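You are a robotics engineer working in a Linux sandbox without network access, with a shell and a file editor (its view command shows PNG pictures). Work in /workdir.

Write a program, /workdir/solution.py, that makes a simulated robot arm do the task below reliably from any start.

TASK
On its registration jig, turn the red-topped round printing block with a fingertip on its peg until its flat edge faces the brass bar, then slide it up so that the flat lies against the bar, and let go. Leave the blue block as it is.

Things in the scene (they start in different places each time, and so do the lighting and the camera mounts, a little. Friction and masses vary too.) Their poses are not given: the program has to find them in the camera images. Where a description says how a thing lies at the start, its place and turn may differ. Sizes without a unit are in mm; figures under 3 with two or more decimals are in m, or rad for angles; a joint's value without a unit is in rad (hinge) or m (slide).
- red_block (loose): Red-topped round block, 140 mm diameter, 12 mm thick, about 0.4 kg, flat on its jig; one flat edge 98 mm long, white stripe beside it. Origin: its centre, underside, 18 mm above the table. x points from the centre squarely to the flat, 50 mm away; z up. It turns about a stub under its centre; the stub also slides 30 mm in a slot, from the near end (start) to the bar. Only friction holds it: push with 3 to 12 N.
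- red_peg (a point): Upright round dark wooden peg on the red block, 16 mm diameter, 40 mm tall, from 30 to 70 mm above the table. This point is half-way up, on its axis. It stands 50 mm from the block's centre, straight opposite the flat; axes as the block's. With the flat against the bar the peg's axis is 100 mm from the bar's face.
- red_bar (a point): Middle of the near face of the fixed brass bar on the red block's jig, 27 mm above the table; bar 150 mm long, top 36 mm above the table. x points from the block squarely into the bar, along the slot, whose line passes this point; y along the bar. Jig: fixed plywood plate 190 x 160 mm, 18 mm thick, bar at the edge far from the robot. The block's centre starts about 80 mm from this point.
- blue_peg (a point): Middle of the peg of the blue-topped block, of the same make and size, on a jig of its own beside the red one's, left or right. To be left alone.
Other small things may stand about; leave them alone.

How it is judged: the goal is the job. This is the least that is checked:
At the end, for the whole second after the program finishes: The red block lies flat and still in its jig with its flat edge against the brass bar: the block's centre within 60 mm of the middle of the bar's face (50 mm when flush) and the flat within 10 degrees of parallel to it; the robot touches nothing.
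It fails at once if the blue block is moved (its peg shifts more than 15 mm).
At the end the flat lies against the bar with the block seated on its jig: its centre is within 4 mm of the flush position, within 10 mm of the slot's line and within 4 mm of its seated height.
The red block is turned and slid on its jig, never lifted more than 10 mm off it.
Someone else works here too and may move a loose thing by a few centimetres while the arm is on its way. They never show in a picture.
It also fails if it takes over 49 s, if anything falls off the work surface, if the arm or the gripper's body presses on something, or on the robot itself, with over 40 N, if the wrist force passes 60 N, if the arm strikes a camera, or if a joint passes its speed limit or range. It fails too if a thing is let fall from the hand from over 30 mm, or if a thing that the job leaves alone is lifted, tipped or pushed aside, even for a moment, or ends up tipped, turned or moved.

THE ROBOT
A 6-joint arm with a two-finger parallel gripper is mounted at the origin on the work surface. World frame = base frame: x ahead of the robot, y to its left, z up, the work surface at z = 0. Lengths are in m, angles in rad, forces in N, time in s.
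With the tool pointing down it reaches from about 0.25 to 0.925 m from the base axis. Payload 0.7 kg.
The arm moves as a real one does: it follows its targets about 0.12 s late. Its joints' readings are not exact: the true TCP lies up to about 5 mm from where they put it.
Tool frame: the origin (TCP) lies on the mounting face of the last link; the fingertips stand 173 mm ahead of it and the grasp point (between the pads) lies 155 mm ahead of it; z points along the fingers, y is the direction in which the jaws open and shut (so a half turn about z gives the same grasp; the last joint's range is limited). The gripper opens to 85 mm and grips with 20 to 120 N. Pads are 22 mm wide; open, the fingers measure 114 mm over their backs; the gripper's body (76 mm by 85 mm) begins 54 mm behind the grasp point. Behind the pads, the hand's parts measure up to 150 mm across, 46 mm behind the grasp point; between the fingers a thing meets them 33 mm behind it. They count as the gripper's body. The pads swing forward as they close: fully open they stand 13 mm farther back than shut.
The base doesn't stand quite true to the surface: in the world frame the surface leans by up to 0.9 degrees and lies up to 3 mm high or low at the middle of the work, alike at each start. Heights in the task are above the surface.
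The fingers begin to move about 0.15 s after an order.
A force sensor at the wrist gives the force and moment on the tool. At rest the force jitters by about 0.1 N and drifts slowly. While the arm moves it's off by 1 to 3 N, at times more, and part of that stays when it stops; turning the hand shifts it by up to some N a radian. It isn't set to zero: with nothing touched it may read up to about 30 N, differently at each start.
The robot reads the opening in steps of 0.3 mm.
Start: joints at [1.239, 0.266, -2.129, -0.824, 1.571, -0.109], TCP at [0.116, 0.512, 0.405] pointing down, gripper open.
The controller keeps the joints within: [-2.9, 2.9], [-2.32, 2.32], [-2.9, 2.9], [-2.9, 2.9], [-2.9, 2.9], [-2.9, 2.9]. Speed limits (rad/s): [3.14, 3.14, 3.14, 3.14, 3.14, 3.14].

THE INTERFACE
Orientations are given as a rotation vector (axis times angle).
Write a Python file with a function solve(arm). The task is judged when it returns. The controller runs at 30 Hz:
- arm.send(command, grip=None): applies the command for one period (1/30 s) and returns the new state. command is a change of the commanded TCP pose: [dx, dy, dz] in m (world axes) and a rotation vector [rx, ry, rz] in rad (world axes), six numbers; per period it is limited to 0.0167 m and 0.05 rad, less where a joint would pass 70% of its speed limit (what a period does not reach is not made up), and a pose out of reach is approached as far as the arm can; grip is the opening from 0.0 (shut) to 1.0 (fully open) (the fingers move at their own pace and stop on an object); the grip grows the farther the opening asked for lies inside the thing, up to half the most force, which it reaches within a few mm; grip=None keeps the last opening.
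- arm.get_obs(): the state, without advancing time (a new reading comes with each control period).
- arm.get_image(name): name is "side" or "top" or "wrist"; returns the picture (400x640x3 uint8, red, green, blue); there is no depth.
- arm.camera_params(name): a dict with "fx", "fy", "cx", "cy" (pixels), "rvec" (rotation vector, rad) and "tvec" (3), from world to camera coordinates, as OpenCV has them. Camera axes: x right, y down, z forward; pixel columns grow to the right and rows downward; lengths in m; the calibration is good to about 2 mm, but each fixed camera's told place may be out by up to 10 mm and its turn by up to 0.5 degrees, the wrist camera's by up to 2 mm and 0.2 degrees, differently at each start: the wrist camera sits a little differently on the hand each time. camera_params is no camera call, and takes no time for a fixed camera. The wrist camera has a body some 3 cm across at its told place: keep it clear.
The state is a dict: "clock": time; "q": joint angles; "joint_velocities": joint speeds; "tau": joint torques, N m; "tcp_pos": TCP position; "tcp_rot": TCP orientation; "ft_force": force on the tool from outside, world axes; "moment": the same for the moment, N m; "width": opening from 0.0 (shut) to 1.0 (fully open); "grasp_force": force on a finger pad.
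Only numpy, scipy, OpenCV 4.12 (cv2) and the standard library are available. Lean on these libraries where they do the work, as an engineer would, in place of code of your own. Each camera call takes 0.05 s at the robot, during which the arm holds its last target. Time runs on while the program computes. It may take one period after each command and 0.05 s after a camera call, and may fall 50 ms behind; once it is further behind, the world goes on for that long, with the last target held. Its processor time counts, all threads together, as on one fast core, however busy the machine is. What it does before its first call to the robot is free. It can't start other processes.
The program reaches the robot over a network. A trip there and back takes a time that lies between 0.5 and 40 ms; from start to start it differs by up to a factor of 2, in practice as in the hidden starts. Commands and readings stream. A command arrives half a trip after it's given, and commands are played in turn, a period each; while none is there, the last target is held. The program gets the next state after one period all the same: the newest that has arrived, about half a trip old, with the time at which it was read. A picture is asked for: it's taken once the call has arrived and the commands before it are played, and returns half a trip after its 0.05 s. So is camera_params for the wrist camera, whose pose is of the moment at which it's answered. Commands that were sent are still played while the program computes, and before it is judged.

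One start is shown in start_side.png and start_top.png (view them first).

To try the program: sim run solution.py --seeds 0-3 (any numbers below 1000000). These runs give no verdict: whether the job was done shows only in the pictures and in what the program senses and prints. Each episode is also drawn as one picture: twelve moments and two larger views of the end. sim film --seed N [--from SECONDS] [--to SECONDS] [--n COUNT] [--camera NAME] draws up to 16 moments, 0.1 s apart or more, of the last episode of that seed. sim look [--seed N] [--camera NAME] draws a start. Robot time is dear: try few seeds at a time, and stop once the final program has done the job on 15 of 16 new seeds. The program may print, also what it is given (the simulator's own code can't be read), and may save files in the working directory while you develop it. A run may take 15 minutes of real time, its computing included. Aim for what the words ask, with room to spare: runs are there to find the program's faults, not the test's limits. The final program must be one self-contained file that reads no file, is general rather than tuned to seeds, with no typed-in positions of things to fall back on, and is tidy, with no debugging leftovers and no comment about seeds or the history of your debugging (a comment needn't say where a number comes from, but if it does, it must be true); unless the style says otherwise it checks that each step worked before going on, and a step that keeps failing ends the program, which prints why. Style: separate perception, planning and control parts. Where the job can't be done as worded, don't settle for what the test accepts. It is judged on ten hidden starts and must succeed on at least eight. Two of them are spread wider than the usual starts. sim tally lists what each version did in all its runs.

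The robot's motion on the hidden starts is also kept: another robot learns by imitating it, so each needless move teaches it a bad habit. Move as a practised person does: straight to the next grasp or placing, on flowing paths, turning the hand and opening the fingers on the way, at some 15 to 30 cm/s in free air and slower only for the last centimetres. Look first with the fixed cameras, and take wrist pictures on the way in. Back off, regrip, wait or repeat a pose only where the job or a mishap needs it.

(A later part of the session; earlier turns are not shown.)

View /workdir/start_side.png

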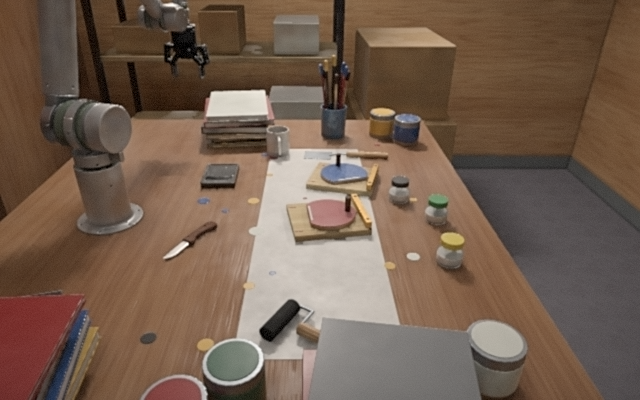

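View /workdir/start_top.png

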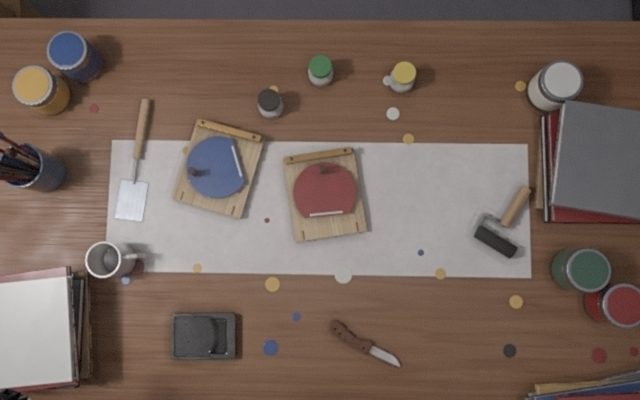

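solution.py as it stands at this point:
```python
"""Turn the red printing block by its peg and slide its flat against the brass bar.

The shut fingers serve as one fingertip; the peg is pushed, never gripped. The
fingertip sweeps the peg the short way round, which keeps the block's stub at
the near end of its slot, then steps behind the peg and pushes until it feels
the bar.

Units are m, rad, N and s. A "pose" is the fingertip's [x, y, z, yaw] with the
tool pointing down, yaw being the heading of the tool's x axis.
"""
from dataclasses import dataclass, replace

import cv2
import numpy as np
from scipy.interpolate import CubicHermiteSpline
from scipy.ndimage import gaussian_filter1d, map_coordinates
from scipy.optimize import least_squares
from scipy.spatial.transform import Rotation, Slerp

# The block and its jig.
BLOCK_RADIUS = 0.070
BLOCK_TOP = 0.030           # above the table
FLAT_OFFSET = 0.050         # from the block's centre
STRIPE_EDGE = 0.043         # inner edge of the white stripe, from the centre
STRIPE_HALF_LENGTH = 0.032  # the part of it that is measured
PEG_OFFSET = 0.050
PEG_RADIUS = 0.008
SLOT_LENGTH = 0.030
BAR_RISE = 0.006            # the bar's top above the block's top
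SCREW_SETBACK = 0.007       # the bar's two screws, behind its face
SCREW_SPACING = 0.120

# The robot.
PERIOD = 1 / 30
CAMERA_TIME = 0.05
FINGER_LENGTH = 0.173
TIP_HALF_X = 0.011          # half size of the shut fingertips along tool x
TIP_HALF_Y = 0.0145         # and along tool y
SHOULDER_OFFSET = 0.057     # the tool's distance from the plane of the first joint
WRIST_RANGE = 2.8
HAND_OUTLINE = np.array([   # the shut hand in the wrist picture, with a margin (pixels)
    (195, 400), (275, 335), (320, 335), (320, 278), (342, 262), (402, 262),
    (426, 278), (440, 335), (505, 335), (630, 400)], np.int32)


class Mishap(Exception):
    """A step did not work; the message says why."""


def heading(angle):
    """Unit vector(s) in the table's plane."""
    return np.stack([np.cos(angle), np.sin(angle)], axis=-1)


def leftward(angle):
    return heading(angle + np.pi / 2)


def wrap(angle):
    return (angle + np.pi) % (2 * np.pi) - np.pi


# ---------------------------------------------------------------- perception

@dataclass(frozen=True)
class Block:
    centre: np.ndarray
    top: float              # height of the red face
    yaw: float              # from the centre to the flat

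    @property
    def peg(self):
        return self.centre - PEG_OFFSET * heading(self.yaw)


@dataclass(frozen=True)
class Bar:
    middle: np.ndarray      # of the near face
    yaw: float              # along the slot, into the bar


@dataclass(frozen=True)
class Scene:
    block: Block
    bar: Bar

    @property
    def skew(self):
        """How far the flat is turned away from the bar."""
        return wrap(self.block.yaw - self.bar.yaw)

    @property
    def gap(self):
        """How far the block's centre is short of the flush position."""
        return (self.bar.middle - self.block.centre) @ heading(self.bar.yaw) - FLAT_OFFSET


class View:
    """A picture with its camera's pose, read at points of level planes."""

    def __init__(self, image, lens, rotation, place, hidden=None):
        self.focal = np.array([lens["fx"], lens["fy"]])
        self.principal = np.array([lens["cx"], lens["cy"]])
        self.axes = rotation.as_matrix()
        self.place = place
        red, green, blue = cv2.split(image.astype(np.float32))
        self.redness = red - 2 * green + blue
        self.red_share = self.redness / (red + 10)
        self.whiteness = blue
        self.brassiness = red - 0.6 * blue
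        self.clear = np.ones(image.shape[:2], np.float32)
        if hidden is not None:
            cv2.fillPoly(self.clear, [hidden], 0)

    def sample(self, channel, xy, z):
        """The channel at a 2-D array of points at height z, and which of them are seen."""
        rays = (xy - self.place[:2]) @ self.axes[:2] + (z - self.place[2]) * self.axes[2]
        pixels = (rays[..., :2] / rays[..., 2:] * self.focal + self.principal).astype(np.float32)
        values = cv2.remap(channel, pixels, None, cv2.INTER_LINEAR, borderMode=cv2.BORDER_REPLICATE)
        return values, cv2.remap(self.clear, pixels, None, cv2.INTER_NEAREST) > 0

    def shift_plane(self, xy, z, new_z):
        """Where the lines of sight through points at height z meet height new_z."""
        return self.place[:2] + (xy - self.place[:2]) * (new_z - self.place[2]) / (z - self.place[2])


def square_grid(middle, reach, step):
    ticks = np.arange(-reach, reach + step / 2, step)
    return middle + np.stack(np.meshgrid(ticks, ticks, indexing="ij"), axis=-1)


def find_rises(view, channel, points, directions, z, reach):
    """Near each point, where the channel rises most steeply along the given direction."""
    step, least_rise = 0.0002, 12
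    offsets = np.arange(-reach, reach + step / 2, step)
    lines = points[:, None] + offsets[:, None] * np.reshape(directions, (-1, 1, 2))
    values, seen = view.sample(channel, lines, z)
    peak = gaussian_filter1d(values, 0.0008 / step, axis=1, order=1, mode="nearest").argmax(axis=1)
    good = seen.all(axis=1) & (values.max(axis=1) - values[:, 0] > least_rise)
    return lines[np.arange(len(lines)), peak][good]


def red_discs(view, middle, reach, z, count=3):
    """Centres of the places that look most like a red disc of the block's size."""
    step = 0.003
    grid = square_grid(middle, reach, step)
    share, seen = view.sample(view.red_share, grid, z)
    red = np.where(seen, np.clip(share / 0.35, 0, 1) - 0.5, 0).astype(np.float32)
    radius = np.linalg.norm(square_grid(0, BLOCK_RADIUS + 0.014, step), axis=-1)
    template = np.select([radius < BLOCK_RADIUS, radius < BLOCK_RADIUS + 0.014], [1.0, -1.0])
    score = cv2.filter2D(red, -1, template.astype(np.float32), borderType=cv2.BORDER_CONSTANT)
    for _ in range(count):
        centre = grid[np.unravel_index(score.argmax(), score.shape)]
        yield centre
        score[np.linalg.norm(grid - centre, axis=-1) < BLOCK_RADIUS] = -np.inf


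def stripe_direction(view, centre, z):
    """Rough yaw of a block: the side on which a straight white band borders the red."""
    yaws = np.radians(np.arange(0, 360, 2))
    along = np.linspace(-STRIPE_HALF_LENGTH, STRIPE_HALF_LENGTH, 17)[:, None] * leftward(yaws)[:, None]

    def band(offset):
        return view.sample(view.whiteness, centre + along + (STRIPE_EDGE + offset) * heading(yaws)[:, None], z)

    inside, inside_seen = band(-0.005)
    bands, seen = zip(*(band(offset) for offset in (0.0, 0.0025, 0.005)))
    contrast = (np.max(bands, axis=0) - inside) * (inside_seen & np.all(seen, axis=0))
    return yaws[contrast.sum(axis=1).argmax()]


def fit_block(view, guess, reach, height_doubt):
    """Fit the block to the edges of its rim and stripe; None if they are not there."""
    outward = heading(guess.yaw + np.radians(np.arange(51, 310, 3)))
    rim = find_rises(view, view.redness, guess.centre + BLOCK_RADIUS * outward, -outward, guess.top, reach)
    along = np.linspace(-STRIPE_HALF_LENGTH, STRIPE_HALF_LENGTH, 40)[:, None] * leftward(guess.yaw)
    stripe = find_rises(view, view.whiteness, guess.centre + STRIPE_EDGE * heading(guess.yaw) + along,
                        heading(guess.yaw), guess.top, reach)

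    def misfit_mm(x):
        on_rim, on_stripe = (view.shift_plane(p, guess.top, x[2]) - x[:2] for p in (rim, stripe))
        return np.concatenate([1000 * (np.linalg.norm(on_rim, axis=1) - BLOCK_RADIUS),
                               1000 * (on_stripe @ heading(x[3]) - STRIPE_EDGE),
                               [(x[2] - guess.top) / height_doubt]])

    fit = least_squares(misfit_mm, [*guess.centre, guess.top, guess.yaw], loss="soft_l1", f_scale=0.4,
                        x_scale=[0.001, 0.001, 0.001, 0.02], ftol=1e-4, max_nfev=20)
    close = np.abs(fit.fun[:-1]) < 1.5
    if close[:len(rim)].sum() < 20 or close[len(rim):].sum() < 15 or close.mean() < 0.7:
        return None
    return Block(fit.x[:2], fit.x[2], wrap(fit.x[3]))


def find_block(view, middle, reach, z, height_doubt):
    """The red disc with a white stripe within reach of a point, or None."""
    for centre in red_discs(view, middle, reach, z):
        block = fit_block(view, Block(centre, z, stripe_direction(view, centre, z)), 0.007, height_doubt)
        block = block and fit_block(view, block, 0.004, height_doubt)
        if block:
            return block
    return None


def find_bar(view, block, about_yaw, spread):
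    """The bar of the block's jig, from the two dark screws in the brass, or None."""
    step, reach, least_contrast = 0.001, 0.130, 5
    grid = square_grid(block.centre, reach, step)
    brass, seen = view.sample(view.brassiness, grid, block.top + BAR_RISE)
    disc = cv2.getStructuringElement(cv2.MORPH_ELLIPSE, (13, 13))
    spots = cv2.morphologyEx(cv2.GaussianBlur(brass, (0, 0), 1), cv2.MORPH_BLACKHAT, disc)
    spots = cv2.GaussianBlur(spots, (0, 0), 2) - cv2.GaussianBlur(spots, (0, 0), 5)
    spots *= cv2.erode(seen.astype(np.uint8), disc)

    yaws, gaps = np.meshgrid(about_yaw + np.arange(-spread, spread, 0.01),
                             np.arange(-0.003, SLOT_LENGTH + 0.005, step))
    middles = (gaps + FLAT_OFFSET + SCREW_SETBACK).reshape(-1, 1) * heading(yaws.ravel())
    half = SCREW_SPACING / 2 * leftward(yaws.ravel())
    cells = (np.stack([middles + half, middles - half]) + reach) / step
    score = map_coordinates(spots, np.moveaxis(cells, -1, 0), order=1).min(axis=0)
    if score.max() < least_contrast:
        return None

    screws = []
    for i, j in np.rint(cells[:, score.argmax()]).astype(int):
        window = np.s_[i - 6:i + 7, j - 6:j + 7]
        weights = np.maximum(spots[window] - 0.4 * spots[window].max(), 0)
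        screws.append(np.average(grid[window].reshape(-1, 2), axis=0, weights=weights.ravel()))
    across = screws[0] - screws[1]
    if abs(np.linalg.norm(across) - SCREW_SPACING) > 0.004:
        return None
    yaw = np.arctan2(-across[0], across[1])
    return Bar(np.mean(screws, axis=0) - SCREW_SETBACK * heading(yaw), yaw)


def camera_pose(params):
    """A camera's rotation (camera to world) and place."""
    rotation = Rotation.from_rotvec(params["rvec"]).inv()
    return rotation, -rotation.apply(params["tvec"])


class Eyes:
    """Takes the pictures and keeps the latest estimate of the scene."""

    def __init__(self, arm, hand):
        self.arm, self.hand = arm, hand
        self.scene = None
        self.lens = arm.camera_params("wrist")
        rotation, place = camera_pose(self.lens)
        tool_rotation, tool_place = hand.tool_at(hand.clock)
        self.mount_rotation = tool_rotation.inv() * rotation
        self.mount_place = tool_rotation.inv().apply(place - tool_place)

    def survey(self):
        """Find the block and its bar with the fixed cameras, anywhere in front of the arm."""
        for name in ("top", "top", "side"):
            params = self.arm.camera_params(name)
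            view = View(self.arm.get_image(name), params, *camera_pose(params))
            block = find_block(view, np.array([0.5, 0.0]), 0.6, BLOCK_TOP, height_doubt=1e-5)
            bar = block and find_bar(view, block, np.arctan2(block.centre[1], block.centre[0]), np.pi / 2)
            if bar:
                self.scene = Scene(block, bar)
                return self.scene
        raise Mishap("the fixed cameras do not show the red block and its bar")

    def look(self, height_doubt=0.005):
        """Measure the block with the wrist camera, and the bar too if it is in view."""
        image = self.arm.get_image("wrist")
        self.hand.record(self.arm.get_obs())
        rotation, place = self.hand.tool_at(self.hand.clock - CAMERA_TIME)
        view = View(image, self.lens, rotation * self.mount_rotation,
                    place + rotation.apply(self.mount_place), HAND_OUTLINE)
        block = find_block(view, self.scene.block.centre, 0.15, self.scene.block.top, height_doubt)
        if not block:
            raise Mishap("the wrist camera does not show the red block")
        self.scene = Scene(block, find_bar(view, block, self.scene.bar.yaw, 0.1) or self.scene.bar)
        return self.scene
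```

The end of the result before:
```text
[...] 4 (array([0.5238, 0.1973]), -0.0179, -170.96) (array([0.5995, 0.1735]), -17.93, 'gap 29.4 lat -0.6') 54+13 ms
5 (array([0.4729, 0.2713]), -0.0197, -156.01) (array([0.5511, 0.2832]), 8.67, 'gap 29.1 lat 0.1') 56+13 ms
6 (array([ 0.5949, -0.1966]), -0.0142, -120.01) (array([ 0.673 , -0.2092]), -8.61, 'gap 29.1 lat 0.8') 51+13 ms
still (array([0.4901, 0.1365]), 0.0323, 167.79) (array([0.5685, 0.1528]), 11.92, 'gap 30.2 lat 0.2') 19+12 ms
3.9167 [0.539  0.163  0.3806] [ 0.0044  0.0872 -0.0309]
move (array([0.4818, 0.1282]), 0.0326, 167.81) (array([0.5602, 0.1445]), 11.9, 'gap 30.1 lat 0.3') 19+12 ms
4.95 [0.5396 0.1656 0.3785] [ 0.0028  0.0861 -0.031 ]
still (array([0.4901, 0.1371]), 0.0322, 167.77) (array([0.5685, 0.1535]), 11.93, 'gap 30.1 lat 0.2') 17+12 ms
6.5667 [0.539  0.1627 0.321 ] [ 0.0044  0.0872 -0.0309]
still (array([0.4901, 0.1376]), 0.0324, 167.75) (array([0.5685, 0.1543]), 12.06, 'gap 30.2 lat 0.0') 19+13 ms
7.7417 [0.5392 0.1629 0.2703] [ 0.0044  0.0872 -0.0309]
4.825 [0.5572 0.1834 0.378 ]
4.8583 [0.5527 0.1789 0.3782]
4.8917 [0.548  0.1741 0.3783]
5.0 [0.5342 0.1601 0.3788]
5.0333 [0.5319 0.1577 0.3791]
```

```bash
cd /workdir; python3 - <<'E'
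s=open('solution.py').read()
s=s.replace('''with the fixed cameras, anywhere in front of the arm."""
        for name in ("top", "top", "side"):
            params = self.arm.camera_params(name)
            view = View(self.arm.get_image(name), params, *camera_pose(params))''','''with the top camera, anywhere in front of the arm."""
        params = self.arm.camera_params("top")
        for _ in range(3):
            view = View(self.arm.get_image("top"), params, *camera_pose(params))''').replace("the fixed cameras do not show","the top camera does not show")
s+='''

# ------------------------------------------------------------------ planning

# Fingertip heights above the block's top; the peg is 0.040 tall.
LOOK_HEIGHT = 0.135
CLEAR_HEIGHT = 0.055
PUSH_HEIGHT = 0.014

ENTRY_GAP = 0.010           # between fingertip and peg on the way down
PASSING_GAP = 0.005         # and on the way round the peg
TOP_SPEED = 0.30
TOP_ACCELERATION = 0.8
TOP_YAW_RATE = 1.4


@dataclass(frozen=True)
class Plan:
    """Fingertip poses for a scene.

    The hand turns with the block, a quarter turn to one side of it. So a flat
    side of the fingertip meets the peg all through the turn, a finger's back
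    meets it for the slide, and the wrist camera keeps the stripe in view.
    """
    scene: Scene
    sense: int              # of the turn: +1 anticlockwise, -1 clockwise
    side: int               # the hand's yaw is the block's plus this many quarter turns

    @property
    def turn_left(self):
        """The angle still to turn; below zero once past the goal."""
        return wrap(-self.sense * self.scene.skew - np.pi / 2) + np.pi / 2

    @property
    def faces_bar(self):
        return abs(self.scene.skew) < np.radians(5)

    def pose(self, xy, height, block_yaw):
        first_joint = np.arctan2(xy[1], xy[0]) - np.arcsin(SHOULDER_OFFSET / np.linalg.norm(xy))
        yaw = np.clip(block_yaw + self.side * np.pi / 2, first_joint - WRIST_RANGE, first_joint + WRIST_RANGE)
        return np.array([*xy, self.scene.block.top + height, yaw])

    def beside_peg(self, turn_left, height=PUSH_HEIGHT):
        """Touching the peg's trailing side, with the given angle still to turn."""
        block = replace(self.scene.block, yaw=self.scene.bar.yaw - self.sense * turn_left)
        return self.pose(block.peg + self.sense * (PEG_RADIUS + TIP_HALF_X) * leftward(block.yaw), height, block.yaw)

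    def behind_peg(self, gap, height=PUSH_HEIGHT):
        """The given gap short of the peg, ready to push along the slot."""
        slot = self.scene.bar.yaw
        return self.pose(self.scene.block.peg - (PEG_RADIUS + TIP_HALF_Y + gap) * heading(slot), height, slot)

    def entry(self, height):
        """On the line where the fingertip comes down for its first push."""
        if self.faces_bar:
            return self.behind_peg(ENTRY_GAP, height)
        return self.beside_peg(self.turn_left + ENTRY_GAP / PEG_OFFSET, height)


def make_plan(scene, previous=None):
    """Turn the short way, but do not swing the hand round for a small gain."""
    sense = -1 if scene.skew > 0 else 1
    if previous and abs(scene.skew) > np.radians(165):
        return replace(previous, scene=scene)
    if previous and abs(scene.skew) < np.radians(25):
        return Plan(scene, sense, previous.side)
    return Plan(scene, sense, sense)


def velocity(xy=(0, 0), z=0, yaw=0):
    return np.array([*xy, z, yaw], float)


def curve(start, start_velocity, end, end_velocity, acceleration=TOP_ACCELERATION):
    """One pose per period on the quickest cubic between two states that keeps the limits."""
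    u = np.linspace(0, 1, 21)
    basis = CubicHermiteSpline([0, 1], np.eye(4)[:2], np.eye(4)[2:])
    slope, bend = basis(u, 1), basis(u, 2)
    for steps in range(3, 300):
        duration = steps * PERIOD
        ends = np.array([start, end, start_velocity * duration, end_velocity * duration])
        rates, changes = slope @ ends / duration, bend @ ends / duration ** 2
        if (np.linalg.norm(rates[:, :3], axis=1).max() <= TOP_SPEED
                and np.abs(rates[:, 3]).max() <= TOP_YAW_RATE
                and np.linalg.norm(changes[:, :3], axis=1).max() <= acceleration):
            break
    return basis(np.arange(1, steps + 1) / steps) @ ends


def countdown(distance, speed, top_speed, last_speed, acceleration):
    """The distance left after each period of a move that speeds up, cruises and slows down."""
    while distance > 0:
        speed = min(speed + acceleration * PERIOD, top_speed,
                    max(last_speed, np.sqrt(2 * acceleration * distance) - acceleration * PERIOD))
        distance = max(distance - speed * PERIOD, 0)
        yield distance


# ------------------------------------------------------------------- control

BLOCKED_FORCE = 12.0        # any move stops at this force
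SEATING_FORCE = 3.0         # the rise above sliding friction that tells of the bar
ATTEMPTS = 3


class Hand:
    """Streams fingertip poses to the arm and keeps its readings."""

    def __init__(self, arm):
        self.arm = arm
        self.states = [arm.get_obs()]
        self.velocity = velocity()
        x_axis = Rotation.from_rotvec(self.states[0]["tcp_rot"]).apply([1, 0, 0])
        self.target = np.append(self.tip, np.arctan2(x_axis[1], x_axis[0]))
        self.tare()

    @property
    def clock(self):
        return self.states[-1]["clock"]

    @property
    def tip(self):
        return self.states[-1]["tcp_pos"] - np.array([0, 0, FINGER_LENGTH])

    @property
    def force(self):
        return self.mean_reading(2) - self.force_zero

    def mean_reading(self, count):
        return np.mean([state["ft_force"] for state in self.states[-count:]], axis=0)

    def tare(self):
        self.force_zero = self.mean_reading(8)

    def record(self, state):
        if state["clock"] > self.clock:
            self.states.append(state)

    def tool_at(self, time):
        """The tool's rotation and place at a recent time."""
        recent = self.states[-10:]
        times = [state["clock"] for state in recent]
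        rotations = Rotation.from_rotvec([state["tcp_rot"] for state in recent])
        places = np.array([state["tcp_pos"] for state in recent])
        rotation = Slerp(times, rotations)(time) if time > times[0] else rotations[0]
        return rotation, np.array([np.interp(time, times, axis) for axis in places.T])

    def step(self, pose, guarded=True):
        change = pose - self.target
        self.target, self.velocity = pose, change / PERIOD
        self.record(self.arm.send([*change[:3], 0, 0, change[3]], grip=0.0))
        if guarded and np.linalg.norm(self.force) > BLOCKED_FORCE:
            self.velocity = velocity()
            raise Mishap("the fingertip is blocked")

    def move(self, pose, end_velocity, acceleration=TOP_ACCELERATION, guarded=True):
        for waypoint in curve(self.target, self.velocity, pose, end_velocity, acceleration):
            self.step(waypoint, guarded)

    def catch_up(self, direction, tolerance=0.0007, patience=15):
        """Hold the target until the lagging arm has reached it along a level direction."""
        for _ in range(patience):
            if (self.target[:2] - self.tip[:2]) @ direction < tolerance:
                return
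            self.step(self.target)


def fly_in(hand, eyes, plan):
    """Travel to above the peg and look at the block while starting down."""
    pose = plan.entry(LOOK_HEIGHT)
    way = pose[:2] - hand.target[:2]
    way /= max(np.linalg.norm(way), 0.1)
    pose[:2] -= 0.025 * way
    hand.move(pose, velocity(0.10 * way, z=-0.09))
    return make_plan(eyes.look(), plan)


def come_down(hand, eyes, plan):
    """Lower the fingertip next to the peg, following the peg if it has been moved."""
    sink_rate = 0.08
    for _ in range(4):
        hand.move(plan.entry(CLEAR_HEIGHT), velocity(z=-sink_rate))
        plan = make_plan(eyes.look(), plan)
        miss = plan.entry(CLEAR_HEIGHT) - hand.target
        if np.linalg.norm(miss[:2]) < ENTRY_GAP / 2 and abs(miss[3]) < 0.2:
            hand.tare()
            hand.move(plan.entry(PUSH_HEIGHT), velocity(), acceleration=0.5)
            return plan
        hand.velocity, sink_rate = velocity(), 0.0
    raise Mishap("the peg does not stay in one place")


def turn(hand, eyes, plan):
    """Sweep the peg round until the flat faces the bar."""
    start = plan.turn_left + ENTRY_GAP / PEG_OFFSET
    for turn_left in countdown(start, 0.0, 1.2, 0.1, acceleration=2.5):
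        hand.step(plan.beside_peg(turn_left))
    hand.catch_up(-plan.sense * leftward(plan.scene.bar.yaw))
    plan = replace(plan, scene=eyes.look(height_doubt=0.0002))
    if not plan.faces_bar:
        raise Mishap(f"the turn left the flat {np.degrees(plan.scene.skew):.0f} degrees off")
    return plan


def step_behind(hand, plan):
    """Pass round the peg, clear of it, from its side to its back."""
    slot = plan.scene.bar.yaw
    ahead, away = heading(slot), plan.sense * leftward(slot)
    corner = plan.scene.block.peg + (PEG_RADIUS + TIP_HALF_Y + PASSING_GAP + 0.002) * (away - ahead) / np.sqrt(2)
    hand.velocity = velocity(0.04 * away - 0.02 * ahead)
    hand.move(plan.pose(corner, PUSH_HEIGHT, slot), velocity(-0.045 * (away + ahead)), acceleration=0.4)
    hand.move(plan.behind_peg(PASSING_GAP), velocity(0.02 * ahead), acceleration=0.4)


def slide(hand, plan):
    """Push the peg along the slot until the bar is felt."""
    creep_zone, overrun, creep_speed = 0.004, 0.008, 0.008
    block, slot = plan.scene.block, plan.scene.bar.yaw
    ahead = heading(slot)
    short_of_bar = block.centre + (plan.scene.gap - creep_zone - PEG_OFFSET - PEG_RADIUS - TIP_HALF_Y) * ahead
    end = plan.pose(short_of_bar, PUSH_HEIGHT, slot)
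    way = end - hand.target
    length = np.linalg.norm(way[:3])

    hand.tare()
    pushes = [0.0]
    for left in countdown(length, 0.02, 0.04, creep_speed, acceleration=0.1):
        hand.step(end - way * left / length)
        pushes.append(-hand.force[:2] @ ahead)
    friction = np.clip(np.median(pushes[-12:]), 1.0, 5.0)
    for _ in range(round((creep_zone + overrun) / (creep_speed * PERIOD))):
        if -hand.force[:2] @ ahead > friction + SEATING_FORCE:
            return
        hand.step(hand.target + velocity(creep_speed * ahead) * PERIOD)
    raise Mishap("the bar was not felt at the end of the slide")


def let_go(hand, plan):
    """Ease off whatever the fingertip is pushing and rise until block and bar are in view."""
    away = hand.force[:2] / max(np.linalg.norm(hand.force[:2]), 2.0)
    if plan.faces_bar:
        away = -heading(plan.scene.bar.yaw)
    hand.velocity = velocity()
    pose = hand.target + [*(0.007 * away), 0.004, 0]
    hand.move(pose, velocity(0.02 * away, z=0.05), acceleration=0.5, guarded=False)
    pose[2] = max(pose[2] + 0.005, plan.scene.block.top + LOOK_HEIGHT)
    hand.move(pose, velocity(), guarded=False)


def is_flush(scene):
    return abs(scene.gap) < 0.002 and abs(scene.skew) < np.radians(2.5)


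def register_block(hand, eyes):
    plan = fly_in(hand, eyes, make_plan(eyes.survey()))
    for _ in range(ATTEMPTS):
        try:
            plan = come_down(hand, eyes, plan)
            if not plan.faces_bar:
                plan = turn(hand, eyes, plan)
                step_behind(hand, plan)
            slide(hand, plan)
        except Mishap as mishap:
            print(f"Mishap: {mishap}.")
        let_go(hand, plan)
        plan = make_plan(eyes.look(), plan)
        print(f"The flat is {1000 * plan.scene.gap:.1f} mm from the bar "
              f"and {np.degrees(plan.scene.skew):.1f} degrees off parallel.")
        if is_flush(plan.scene):
            return
    raise Mishap(f"the flat is not against the bar after {ATTEMPTS} attempts")


def solve(arm):
    cv2.setNumThreads(1)
    hand = Hand(arm)
    try:
        register_block(hand, Eyes(arm, hand))
        print("Done.")
    except Mishap as mishap:
        print(f"Stopped: {mishap}.")
'''
open('solution.py','w').write(s)
E
cat > dev/tail.py <<'E'

import pickle as _pk
_L={'steps':[],'looks':[],'marks':[]}
_step=Hand.step
def _s(self,pose,guarded=True):
    try: _step(self,pose,guarded)
    finally: _L['steps'].append((self.clock,pose.copy(),self.tip,self.states[-1]['ft_force']-self.force_zero,self.states[-1]['q']))
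Hand.step=_s
_vi=View.__init__
def _v(self,image,lens,rotation,place,hidden=None):
    _vi(self,image,lens,rotation,place,hidden);_L['looks'].append((image,lens,rotation.as_rotvec(),place,hidden))
View.__init__=_v
def _w(f):
    def g(self,*a,**k):
        old=self.scene;s=f(self,*a,**k)
        print('%5.2f %s c=%s top=%.1f yaw=%.1f bar=%.2f%s skew=%.2f gap=%.1f lat=%.1f'%(self.hand.clock,f.__name__,(s.block.centre*1e3).round(1),s.block.top*1e3,np.degrees(s.block.yaw),np.degrees(s.bar.yaw),'(old)' if old and old.bar.yaw==s.bar.yaw else '',np.degrees(s.skew),s.gap*1e3,1e3*(s.block.centre-s.bar.middle)@leftward(s.bar.yaw)))
        _L['slot']=s.bar.yaw;_L['bar']=s.bar.middle
        return s
    return g
Eyes.look=_w(Eyes.look);Eyes.survey=_w(Eyes.survey)
def _m(f):
    def g(*a,**k):
        _L['marks'].append((len(_L['steps']),f.__name__));return f(*a,**k)
    return g
for _n in ('fly_in','come_down','turn','step_behind','slide','let_go'): globals()[_n]=_m(globals()[_n])
_solve=solve
def solve(arm):
    _solve(arm)
    M=_L['marks']+[(len(_L['steps']),'')]
    print(' '.join('%s@%.1f:%.1fN'%(n,_L['steps'][i][0],max(np.linalg.norm(s[3]) for s in _L['steps'][i:j])) for (i,n),(j,_) in zip(M,M[1:]) if j>i),'q6max %.2f'%max(abs(s[4][5]) for s in _L['steps']))
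    key=int(_L['looks'][0][0][::8,::8].sum())//100;print('log',key)
    _pk.dump(_L,open(f'data/run_{key}.pkl','wb'))
E
cat > dev/run.sh <<'E'
cat solution.py dev/tail.py $2 > dev/traced.py; sim run dev/traced.py --seeds $1
E
sh dev/run.sh 0-1
```

```text
seed 0: ran (12.5 s)
  peaks (forces smoothed over 0.04 s; joint_speed as a share of its limit): {'wrist_N': 13.43, 'joint_speed': 0.4}
  printed:
     0.00 survey c=[616.3 -27. ] top=30.0 yaw=-101.8 bar=5.22 skew=-106.98 gap=30.2 lat=0.7
     3.46 look c=[613.8 -26.9] top=32.0 yaw=-101.2 bar=5.22(old) skew=-106.45 gap=32.7 lat=1.0
     4.05 look c=[614.1 -26.3] top=32.2 yaw=-101.2 bar=5.89 skew=-107.10 gap=30.4 lat=0.1
     7.11 look c=[614.6 -25.4] top=32.2 yaw=6.7 bar=5.89(old) skew=0.85 gap=29.8 lat=1.0
    11.20 look c=[646.  -22.5] top=30.9 yaw=6.2 bar=6.26 skew=-0.08 gap=0.9 lat=0.9
    The flat is 0.9 mm from the bar and -0.1 degrees off parallel.
    Done.
    fly_in@0.1:6.1N come_down@3.5:6.0N turn@4.7:6.8N step_behind@7.1:6.9N slide@8.0:8.9N let_go@10.0:13.7N q6max 1.84
    log 11566
seed 1: ran (12.42 s)
  peaks (forces smoothed over 0.04 s; joint_speed as a share of its limit): {'wrist_N': 8.82, 'joint_speed': 0.4}
  printed:
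     0.00 survey c=[483.3 146. ] top=30.0 yaw=167.9 bar=11.49 skew=156.44 gap=29.6 lat=-0.2
     2.56 look c=[490.1 136.9] top=32.3 yaw=168.0 bar=12.00 skew=156.00 gap=30.1 lat=0.6
     3.15 look c=[490.  137.4] top=32.4 yaw=167.9 bar=12.00(old) skew=155.86 gap=30.1 lat=1.0
     7.08 look c=[489.1 138. ] top=32.2 yaw=13.7 bar=12.00(old) skew=1.74 gap=30.9 lat=1.8
    11.12 look c=[519.4 143.9] top=30.5 yaw=12.0 bar=12.00 skew=0.04 gap=1.1 lat=0.4
    The flat is 1.1 mm from the bar and 0.0 degrees off parallel.
    Done.
    fly_in@0.1:3.2N come_down@2.6:2.0N turn@3.8:4.8N step_behind@7.1:5.3N slide@8.1:6.4N let_go@9.9:9.4N q6max 1.52
    log 12338
seed 0 drawn, picture: /workdir/pics/film_6_0.png
seed 1 drawn, picture: /workdir/pics/film_6_1.png
2 run
```

View /workdir/pics/film_6_0.png

```bash
cd /workdir; cat > dev/c.py <<'E'
import pickle,sys,numpy as np
np.set_printoptions(precision=1,suppress=True,linewidth=200,floatmode='fixed')
L=pickle.load(open(f'data/run_{sys.argv[1]}.pkl','rb'));a=L['slot'];R=np.array([[np.cos(a),np.sin(a),0],[-np.sin(a),np.cos(a),0],[0,0,1]]);o=np.r_[L['bar'],0];M=dict(L['marks'])
t0=float(sys.argv[2])
for i,(t,c,p,f,q) in enumerate(L['steps']):
    if i in M: print(M[i])
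    if t0<t<float(sys.argv[3]) or (len(sys.argv)>4 and i%5==0): print('%.2f'%t,R@(c[:3]-o)*1e3,R@(p-o)*1e3,R@f)
E
cat > dev/v.py <<'E'
import pickle,sys,numpy as np,cv2
cols=[[l[0] for l in pickle.load(open(f'data/run_{k}.pkl','rb'))['looks'][1:]] for k in sys.argv[1:]]
n=max(map(len,cols))
cv2.imwrite('m.png',np.hstack([np.vstack(c+[c[0]*0]*(n-len(c))) for c in cols])[...,::-1])
E
python3 dev/c.py 11566 6.7 10.5 1; python3 dev/v.py 11566 12338
```

View /workdir/m.png

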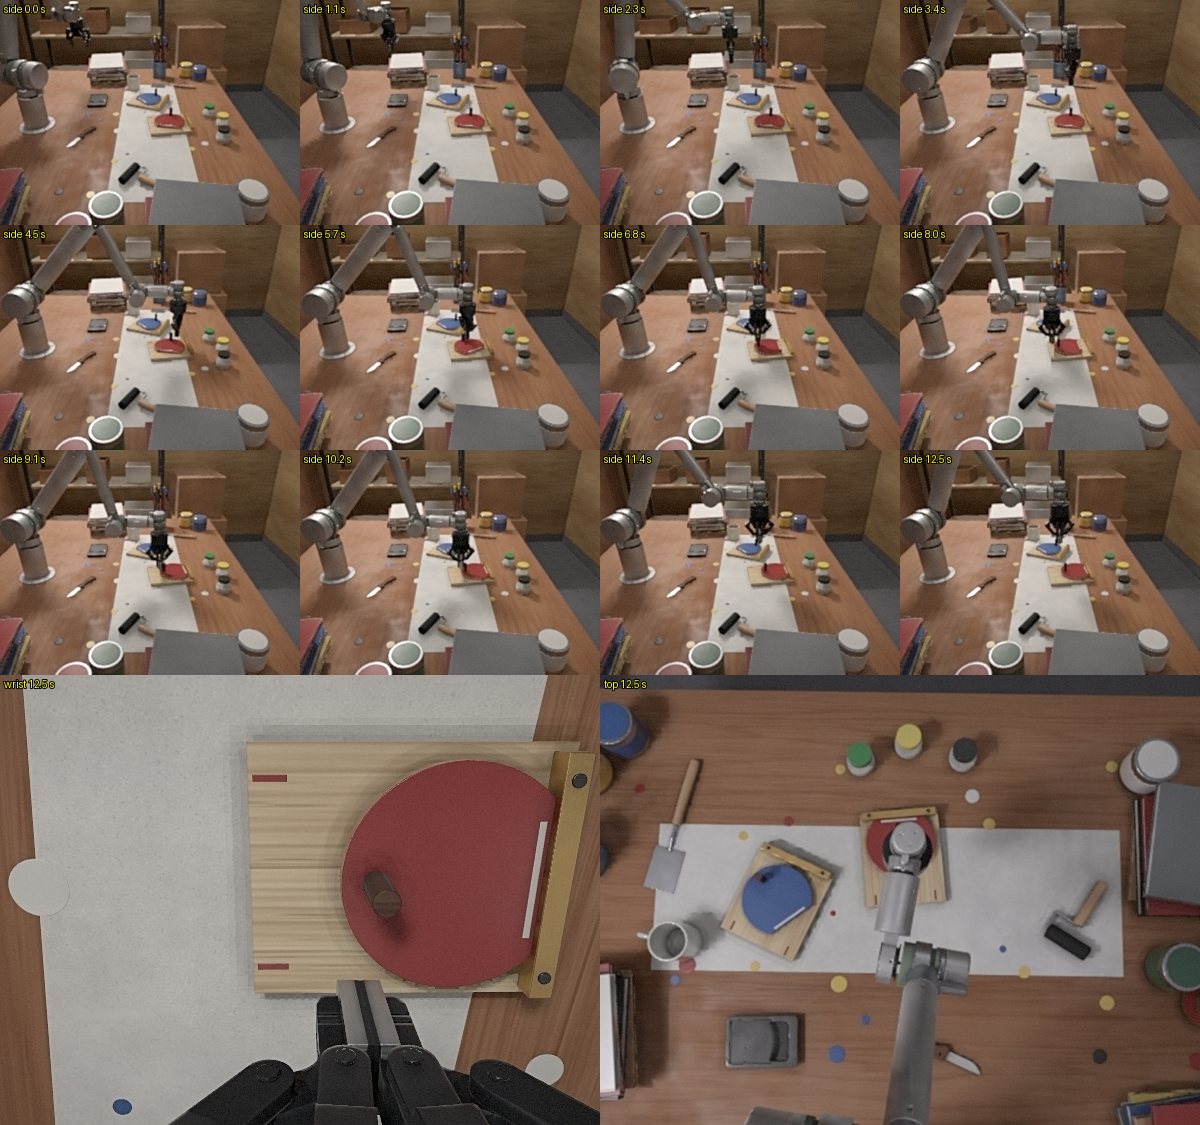

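```text
fly_in
0.10 [-519.4  589.9  231.2] [-519.5  590.0  231.2] [-0.0 -0.1  0.0]
0.27 [-515.5  585.3  231.5] [-519.4  590.0  231.2] [-0.3 -0.0 -0.2]
0.43 [-506.3  574.7  232.2] [-514.0  583.9  231.0] [-0.4 -0.1  0.2]
0.60 [-492.4  558.6  233.1] [-502.8  570.9  232.5] [-0.6  0.1 -0.1]
0.77 [-474.4  537.7  234.1] [-487.3  553.0  233.8] [-1.2 -0.1  1.1]
0.93 [-452.7  512.6  235.1] [-468.1  530.8  235.0] [ 0.3 -0.4 -1.2]
1.10 [-428.0  483.9  235.9] [-445.6  504.7  236.0] [ 0.9 -0.3 -0.3]
1.27 [-400.6  452.2  236.5] [-420.2  475.2  236.8] [ 0.7 -0.2 -0.1]
1.43 [-371.3  418.2  236.7] [-392.4  442.9  237.4] [ 1.8 -1.8 -0.5]
1.60 [-340.4  382.4  236.3] [-362.7  408.4  237.5] [ 1.9 -0.2  0.4]
1.77 [-308.6  345.6  235.3] [-332.1  372.0  237.5] [ 1.9  0.2 -0.8]
1.93 [-276.3  308.2  233.6] [-302.8  333.8  236.2] [ 3.2 -2.1  0.3]
2.10 [-244.2  270.9  230.9] [-270.8  296.7  234.5] [ 2.0 -2.3  0.9]
2.27 [-212.6  234.3  227.2] [-238.9  259.9  231.7] [ 2.3 -2.2  0.8]
2.43 [-182.2  199.1  222.3] [-207.7  223.9  228.0] [ 2.9 -3.1 -1.1]
2.60 [-153.5  165.8  216.2] [-177.7  189.3  223.4] [ 1.8 -4.6 -0.2]
2.77 [-127.1  135.1  208.7] [-149.5  156.8  217.4] [ 3.6 -2.7 -1.1]
2.93 [-103.3  107.6  199.6] [-123.7  127.0  209.6] [ 2.5 -3.8  0.2]
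3.10 [-82.9  83.9 188.9] [-100.8  100.5  200.3] [ 3.1 -3.7  0.5]
3.27 [-66.3  64.7 176.4] [-81.0  78.0 188.6] [ 2.4 -4.9  0.8]
come_down
3.49 [-53.9  50.4 161.7] [-59.6  55.7 168.8] [ 2.8 -4.9 -1.0]
3.66 [-46.5  40.9 137.1] [-51.6  47.5 156.6] [ 1.6 -5.0  0.2]
3.83 [-43.3  36.1 108.2] [-45.3  39.6 130.1] [ 2.9 -5.2  0.1]
3.99 [-42.6  34.7  87.0] [-41.3  35.3 103.7] [ 2.0 -4.1  0.1]
4.22 [-42.5  34.7  70.9] [-41.3  34.6  84.0] [ 0.1 -0.5  1.1]
4.38 [-42.3  34.9  56.1] [-41.9  34.7  67.9] [-1.1  0.7  0.0]
4.55 [-42.3  35.2  47.2] [-42.2  34.7  53.4] [ 0.3  0.6 -0.4]
turn
4.72 [-42.8  35.9  46.2] [-42.3  34.8  46.8] [-0.3  0.0  0.0]
4.88 [-45.9  39.1  46.2] [-43.6  35.0  46.0] [ 0.1 -0.3  0.6]
5.05 [-52.2  44.3  46.2] [-47.9  36.6  43.4] [ 0.1 -0.0  0.0]
5.22 [-61.4  49.6  46.2] [-55.0  41.7  42.5] [ 1.4 -0.3  0.6]
5.38 [-71.6  52.9  46.2] [-64.4  46.5  42.5] [0.7 1.5 0.4]
5.55 [-82.2  54.1  46.2] [-74.7  49.4  42.6] [0.9 2.4 1.3]
5.72 [-92.8  53.2  46.2] [-85.2  51.1  42.6] [1.0 1.6 0.9]
5.88 [-103.1   50.3   46.2] [-95.6  52.6  42.7] [0.4 2.8 1.2]
6.05 [-112.5   45.3   46.2] [-105.6   50.0   42.8] [-0.0  4.3  0.4]
6.22 [-120.8   38.5   46.2] [-114.7   44.6   42.9] [-1.1  3.4  0.7]
6.38 [-127.4   30.6   46.2] [-122.6   37.5   42.9] [-1.6  4.9  0.3]
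6.55 [-131.0   24.3   46.2] [-128.4   29.9   42.9] [-3.2  4.7  0.0]
6.72 [-132.6   20.8   46.2] [-131.4   24.3   43.0] [-2.1  5.1  0.8]
6.75 [-132.7   20.5   46.2] [-131.8   23.5   43.0] [-2.6  5.3  0.5]
6.78 [-132.8   20.2   46.2] [-132.1   22.8   43.0] [-3.0  5.3  0.2]
6.82 [-132.9   20.1   46.2] [-132.3   22.3   43.0] [-2.7  5.4  0.2]
6.85 [-132.9   20.0   46.2] [-132.5   21.9   43.0] [-2.2  5.5  0.6]
6.88 [-132.9   20.0   46.2] [-132.7   21.5   43.0] [-2.7  5.7  0.2]
6.92 [-132.9   20.0   46.2] [-132.8   21.2   43.2] [-3.6  5.7 -0.1]
6.95 [-132.9   20.0   46.2] [-133.0   21.0   43.5] [-3.6  5.7 -0.2]
6.98 [-132.9   20.0   46.2] [-133.0   20.9   43.8] [-3.6  5.8 -0.2]
7.02 [-132.9   20.0   46.2] [-133.0   20.7   44.2] [-3.7  5.7 -0.4]
7.05 [-132.9   20.0   46.2] [-133.0   20.6   44.6] [-3.7  5.4 -0.2]
step_behind
7.14 [-133.8   21.3   46.2] [-133.0   20.4   45.5] [-3.7  5.9  0.0]
7.17 [-134.9   22.4   46.2] [-133.0   20.4   45.8] [-3.4  5.8 -0.3]
7.21 [-136.4   23.4   46.2] [-133.2   20.5   46.1] [-3.0  5.4  0.0]
7.24 [-138.0   24.2   46.2] [-133.8   20.6   46.3] [-2.8  5.2 -0.0]
7.28 [-139.9   24.9   46.2] [-134.7   20.8   46.5] [-3.0  4.8 -0.0]
7.31 [-141.8   25.3   46.2] [-136.0   21.1   46.6] [-2.9  5.0  0.3]
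7.34 [-143.8   25.4   46.2] [-137.6   21.5   46.6] [-2.6  4.6  0.3]
7.38 [-145.9   25.4   46.2] [-139.3   21.9   46.7] [-2.8  5.0  0.2]
7.41 [-147.9   25.0   46.2] [-141.2   22.3   46.7] [-3.4  5.4  0.4]
7.44 [-149.8   24.4   46.2] [-143.1   22.8   46.7] [-3.5  5.5 -0.0]
7.47 [-151.6   23.4   46.2] [-145.0   23.3   46.7] [-3.4  5.3  0.2]
7.51 [-153.2   22.1   46.2] [-146.9   23.7   46.7] [-3.5  5.3  0.1]
7.54 [-154.7   20.7   46.2] [-148.7   24.1   46.7] [-3.1  5.5  0.1]
7.58 [-156.1   19.1   46.2] [-150.4   24.3   46.7] [-3.0  5.6 -0.2]
7.61 [-157.3   17.4   46.2] [-152.0   23.9   46.7] [-3.4  5.5 -0.1]
7.64 [-158.4   15.6   46.2] [-153.5   23.0   46.7] [-3.5  5.3  0.1]
7.67 [-159.3   13.8   46.2] [-154.9   21.7   46.7] [-3.9  5.4  0.1]
7.71 [-160.1   11.9   46.2] [-156.2   20.0   46.7] [-3.5  5.8  0.2]
7.74 [-160.6   10.1   46.2] [-157.4   18.2   46.7] [-3.6  5.5  0.3]
7.78 [-161.1    8.3   46.2] [-158.4   16.2   46.7] [-3.5  5.4  0.2]
7.81 [-161.4    6.7   46.2] [-159.2   14.2   46.7] [-3.1  5.4  0.0]
7.84 [-161.5    5.2   46.2] [-159.9   12.2   46.7] [-3.2  5.1  0.5]
7.88 [-161.5    3.9   46.2] [-160.5   10.2   46.7] [-3.2  5.5  0.6]
7.91 [-161.3    2.8   46.2] [-160.9    8.4   46.7] [-3.5  5.7  0.7]
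7.94 [-161.0    2.0   46.2] [-161.1    6.7   46.7] [-3.5  5.1  0.6]
7.97 [-160.6    1.4   46.2] [-161.4    5.2   46.7] [-3.8  4.7  0.1]
8.01 [-160.0    1.3   46.2] [-161.6    4.0   46.7] [-3.7  4.6  0.2]
slide
8.04 [-159.2    1.3   46.2] [-161.8    3.1   46.7] [-0.0 -0.2 -0.2]
8.07 [-158.3    1.3   46.2] [-161.9    2.5   46.7] [ 0.2 -0.0 -0.1]
8.11 [-157.3    1.3   46.2] [-161.8    2.1   46.7] [-0.1 -0.2 -0.0]
8.14 [-156.2    1.3   46.2] [-161.3    2.0   46.7] [-0.5 -0.0 -0.2]
8.18 [-155.0    1.3   46.2] [-160.4    1.7   46.9] [-0.4  0.2 -0.2]
8.21 [-153.7    1.4   46.2] [-159.3    1.4   47.2] [-0.7  0.3  0.2]
8.24 [-152.3    1.4   46.2] [-158.0    1.0   47.6] [-0.0 -0.1  0.2]
8.28 [-151.0    1.4   46.2] [-156.7    0.6   48.1] [ 0.1 -0.1 -0.2]
8.31 [-149.7    1.4   46.2] [-155.3    0.2   48.5] [-0.3 -0.4  0.0]
8.34 [-148.3    1.5   46.2] [-154.0   -0.1   48.7] [-0.9 -0.4  0.3]
8.38 [-147.0    1.5   46.2] [-152.7   -0.5   48.9] [-1.3 -0.4 -1.0]
8.41 [-145.7    1.5   46.2] [-151.4   -0.9   48.9] [-1.3 -0.4 -0.5]
8.44 [-144.3    1.5   46.2] [-150.0   -1.1   48.8] [-1.9 -0.5  0.6]
8.47 [-143.0    1.6   46.2] [-148.5   -1.1   48.7] [-1.9 -0.5  2.0]
8.51 [-141.7    1.6   46.2] [-147.0   -1.0   48.6] [-1.3  0.4  1.4]
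8.54 [-140.3    1.6   46.2] [-145.6   -0.8   48.4] [-1.2 -0.3  1.3]
8.57 [-139.0    1.6   46.2] [-144.1   -0.5   48.2] [-1.3 -0.5  1.0]
8.61 [-137.7    1.7   46.2] [-142.7   -0.2   47.9] [-1.5 -0.8  0.9]
8.64 [-136.4    1.7   46.2] [-141.4    0.1   47.7] [-1.6 -1.0  1.3]
8.68 [-135.2    1.7   46.2] [-140.0    0.4   47.5] [-1.4 -0.6  1.1]
8.71 [-134.2    1.7   46.2] [-138.6    0.7   47.3] [-1.4 -0.7  1.9]
8.74 [-133.3    1.7   46.2] [-137.3    0.9   47.2] [-0.9 -0.3  1.6]
8.78 [-132.4    1.7   46.2] [-136.1    1.1   47.1] [-0.5 -0.4  1.3]
8.81 [-131.7    1.8   46.2] [-135.0    1.3   47.0] [-1.2 -0.3  1.3]
8.84 [-131.1    1.8   46.2] [-133.9    1.4   46.9] [-1.6 -0.1  1.3]
8.88 [-130.5    1.8   46.2] [-133.0    1.5   46.9] [-1.4 -0.3  1.0]
8.91 [-130.1    1.8   46.2] [-132.2    1.6   46.8] [-1.4 -0.5  1.5]
8.94 [-129.8    1.8   46.2] [-131.5    1.7   46.8] [-1.6 -0.4  1.3]
8.97 [-129.5    1.8   46.2] [-130.9    1.8   46.8] [-1.5 -0.7  1.9]
9.01 [-129.2    1.8   46.2] [-130.4    1.8   46.8] [-1.4 -0.3  2.0]
9.04 [-129.2    1.8   46.2] [-130.0    1.8   46.8] [-1.6 -0.4  1.9]
9.07 [-128.9    1.8   46.2] [-129.7    1.9   46.8] [-1.6 -0.5  1.9]
9.11 [-128.7    1.8   46.2] [-129.4    1.9   46.8] [-1.8 -0.4  1.8]
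9.14 [-128.4    1.8   46.2] [-129.2    1.9   46.7] [-1.6 -0.2  2.0]
9.18 [-128.1    1.8   46.2] [-129.0    1.9   46.7] [-1.8 -0.3  1.9]
9.21 [-127.9    1.8   46.2] [-128.8    1.9   46.7] [-2.0 -0.5  1.7]
9.24 [-127.6    1.8   46.2] [-128.5    1.9   46.7] [-1.7 -0.2  1.7]
9.28 [-127.3    1.8   46.2] [-128.3    1.9   46.7] [-1.6 -0.1  2.0]
9.31 [-127.1    1.8   46.2] [-128.0    1.9   46.7] [-1.6 -0.4  1.8]
9.34 [-126.8    1.8   46.2] [-127.7    1.9   46.7] [-1.4 -0.1  1.8]
9.38 [-126.5    1.8   46.2] [-127.5    1.9   46.7] [-1.4 -0.2  1.9]
9.41 [-126.3    1.8   46.2] [-127.2    1.9   46.7] [-1.6 -0.2  2.0]
9.44 [-126.0    1.8   46.2] [-126.9    1.9   46.7] [-1.7 -0.1  2.1]
9.47 [-125.7    1.8   46.2] [-126.7    1.9   46.7] [-1.5 -0.3  1.9]
9.51 [-125.5    1.8   46.2] [-126.4    1.9   46.7] [-1.6 -0.1  1.6]
9.54 [-125.2    1.8   46.2] [-126.1    1.8   46.7] [-1.4 -0.2  1.5]
9.57 [-124.9    1.8   46.2] [-125.8    1.8   46.7] [-1.4 -0.3  1.7]
9.61 [-124.7    1.8   46.2] [-125.6    1.8   46.7] [-1.2 -0.4  2.0]
9.64 [-124.4    1.8   46.2] [-125.3    1.8   46.7] [-1.2 -0.6  1.9]
9.68 [-124.1    1.8   46.2] [-125.0    1.8   46.7] [-1.6 -0.5  2.0]
9.71 [-123.9    1.8   46.2] [-124.8    1.8   46.7] [-1.6 -0.3  1.6]
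9.74 [-123.6    1.8   46.2] [-124.5    1.8   46.7] [-1.7 -0.3  1.8]
9.78 [-123.3    1.8   46.2] [-124.2    1.8   46.7] [-1.6 -0.3  1.8]
9.81 [-123.1    1.8   46.2] [-124.0    1.8   46.7] [-1.6 -0.4  1.8]
9.84 [-122.8    1.8   46.2] [-123.7    1.8   46.7] [-1.5 -0.3  2.0]
9.88 [-122.5    1.8   46.2] [-123.4    1.8   46.7] [-1.6 -0.2  1.8]
9.91 [-122.3    1.8   46.2] [-123.2    1.8   46.6] [-4.5 -0.1  4.1]
9.94 [-122.0    1.8   46.2] [-123.1    1.8   46.6] [-6.4 -0.2  6.3]
let_go
9.97 [-122.2    1.8   46.1] [-123.0    1.8   46.6] [-8.3 -0.2  7.7]
10.01 [-122.7    1.8   46.1] [-122.9    1.8   46.6] [-9.5 -0.2  9.0]
10.04 [-123.4    1.8   46.1] [-122.9    1.8   46.6] [-9.7 -0.2  9.5]
10.07 [-124.3    1.8   46.2] [-122.9    1.8   46.6] [-9.8 -0.2  9.6]
10.11 [-125.3    1.8   46.4] [-122.9    1.8   46.6] [-9.8 -0.1  9.5]
10.14 [-126.3    1.8   46.9] [-122.9    1.8   46.6] [-9.8 -0.1  9.5]
10.18 [-127.3    1.8   47.6] [-122.9    1.8   46.6] [-9.3 -0.3  9.6]
10.21 [-128.2    1.8   48.7] [-123.1    1.9   46.5] [-4.1 -1.1  4.8]
10.24 [-129.0    1.8   50.2] [-123.5    2.0   46.3] [-0.2  0.2  0.3]
10.28 [-129.7    1.8   52.0] [-124.3    2.2   46.0] [-0.1 -0.6 -0.4]
10.31 [-130.3    1.8   54.5] [-125.3    2.5   46.1] [-0.0 -0.7 -0.9]
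10.34 [-130.8    1.8   57.6] [-126.4    2.8   47.0] [-0.2 -0.4 -1.3]
10.38 [-131.2    1.8   61.3] [-127.4    3.0   48.9] [-0.1 -0.4 -0.9]
10.41 [-131.5    1.8   65.5] [-128.2    3.2   51.4] [-0.5  0.3 -0.3]
10.44 [-131.8    1.8   70.2] [-128.9    3.4   54.4] [-0.2  0.7 -0.6]
10.47 [-131.9    1.8   75.3] [-129.5    3.6   58.0] [ 0.4 -0.1 -0.4]
10.61 [-132.0    1.8   98.2] [-131.2    4.0   77.0] [ 0.3 -1.1 -0.3]
10.78 [-131.0    1.8  128.6] [-133.0    4.5  104.6] [-1.1 -1.0  0.2]
10.94 [-129.8    1.8  153.9] [-131.9    4.2  134.4] [ 0.4 -0.8 -0.3]
11.11 [-129.0    1.8  166.8] [-130.8    3.9  157.2] [-0.0 -0.9 -0.1]
```

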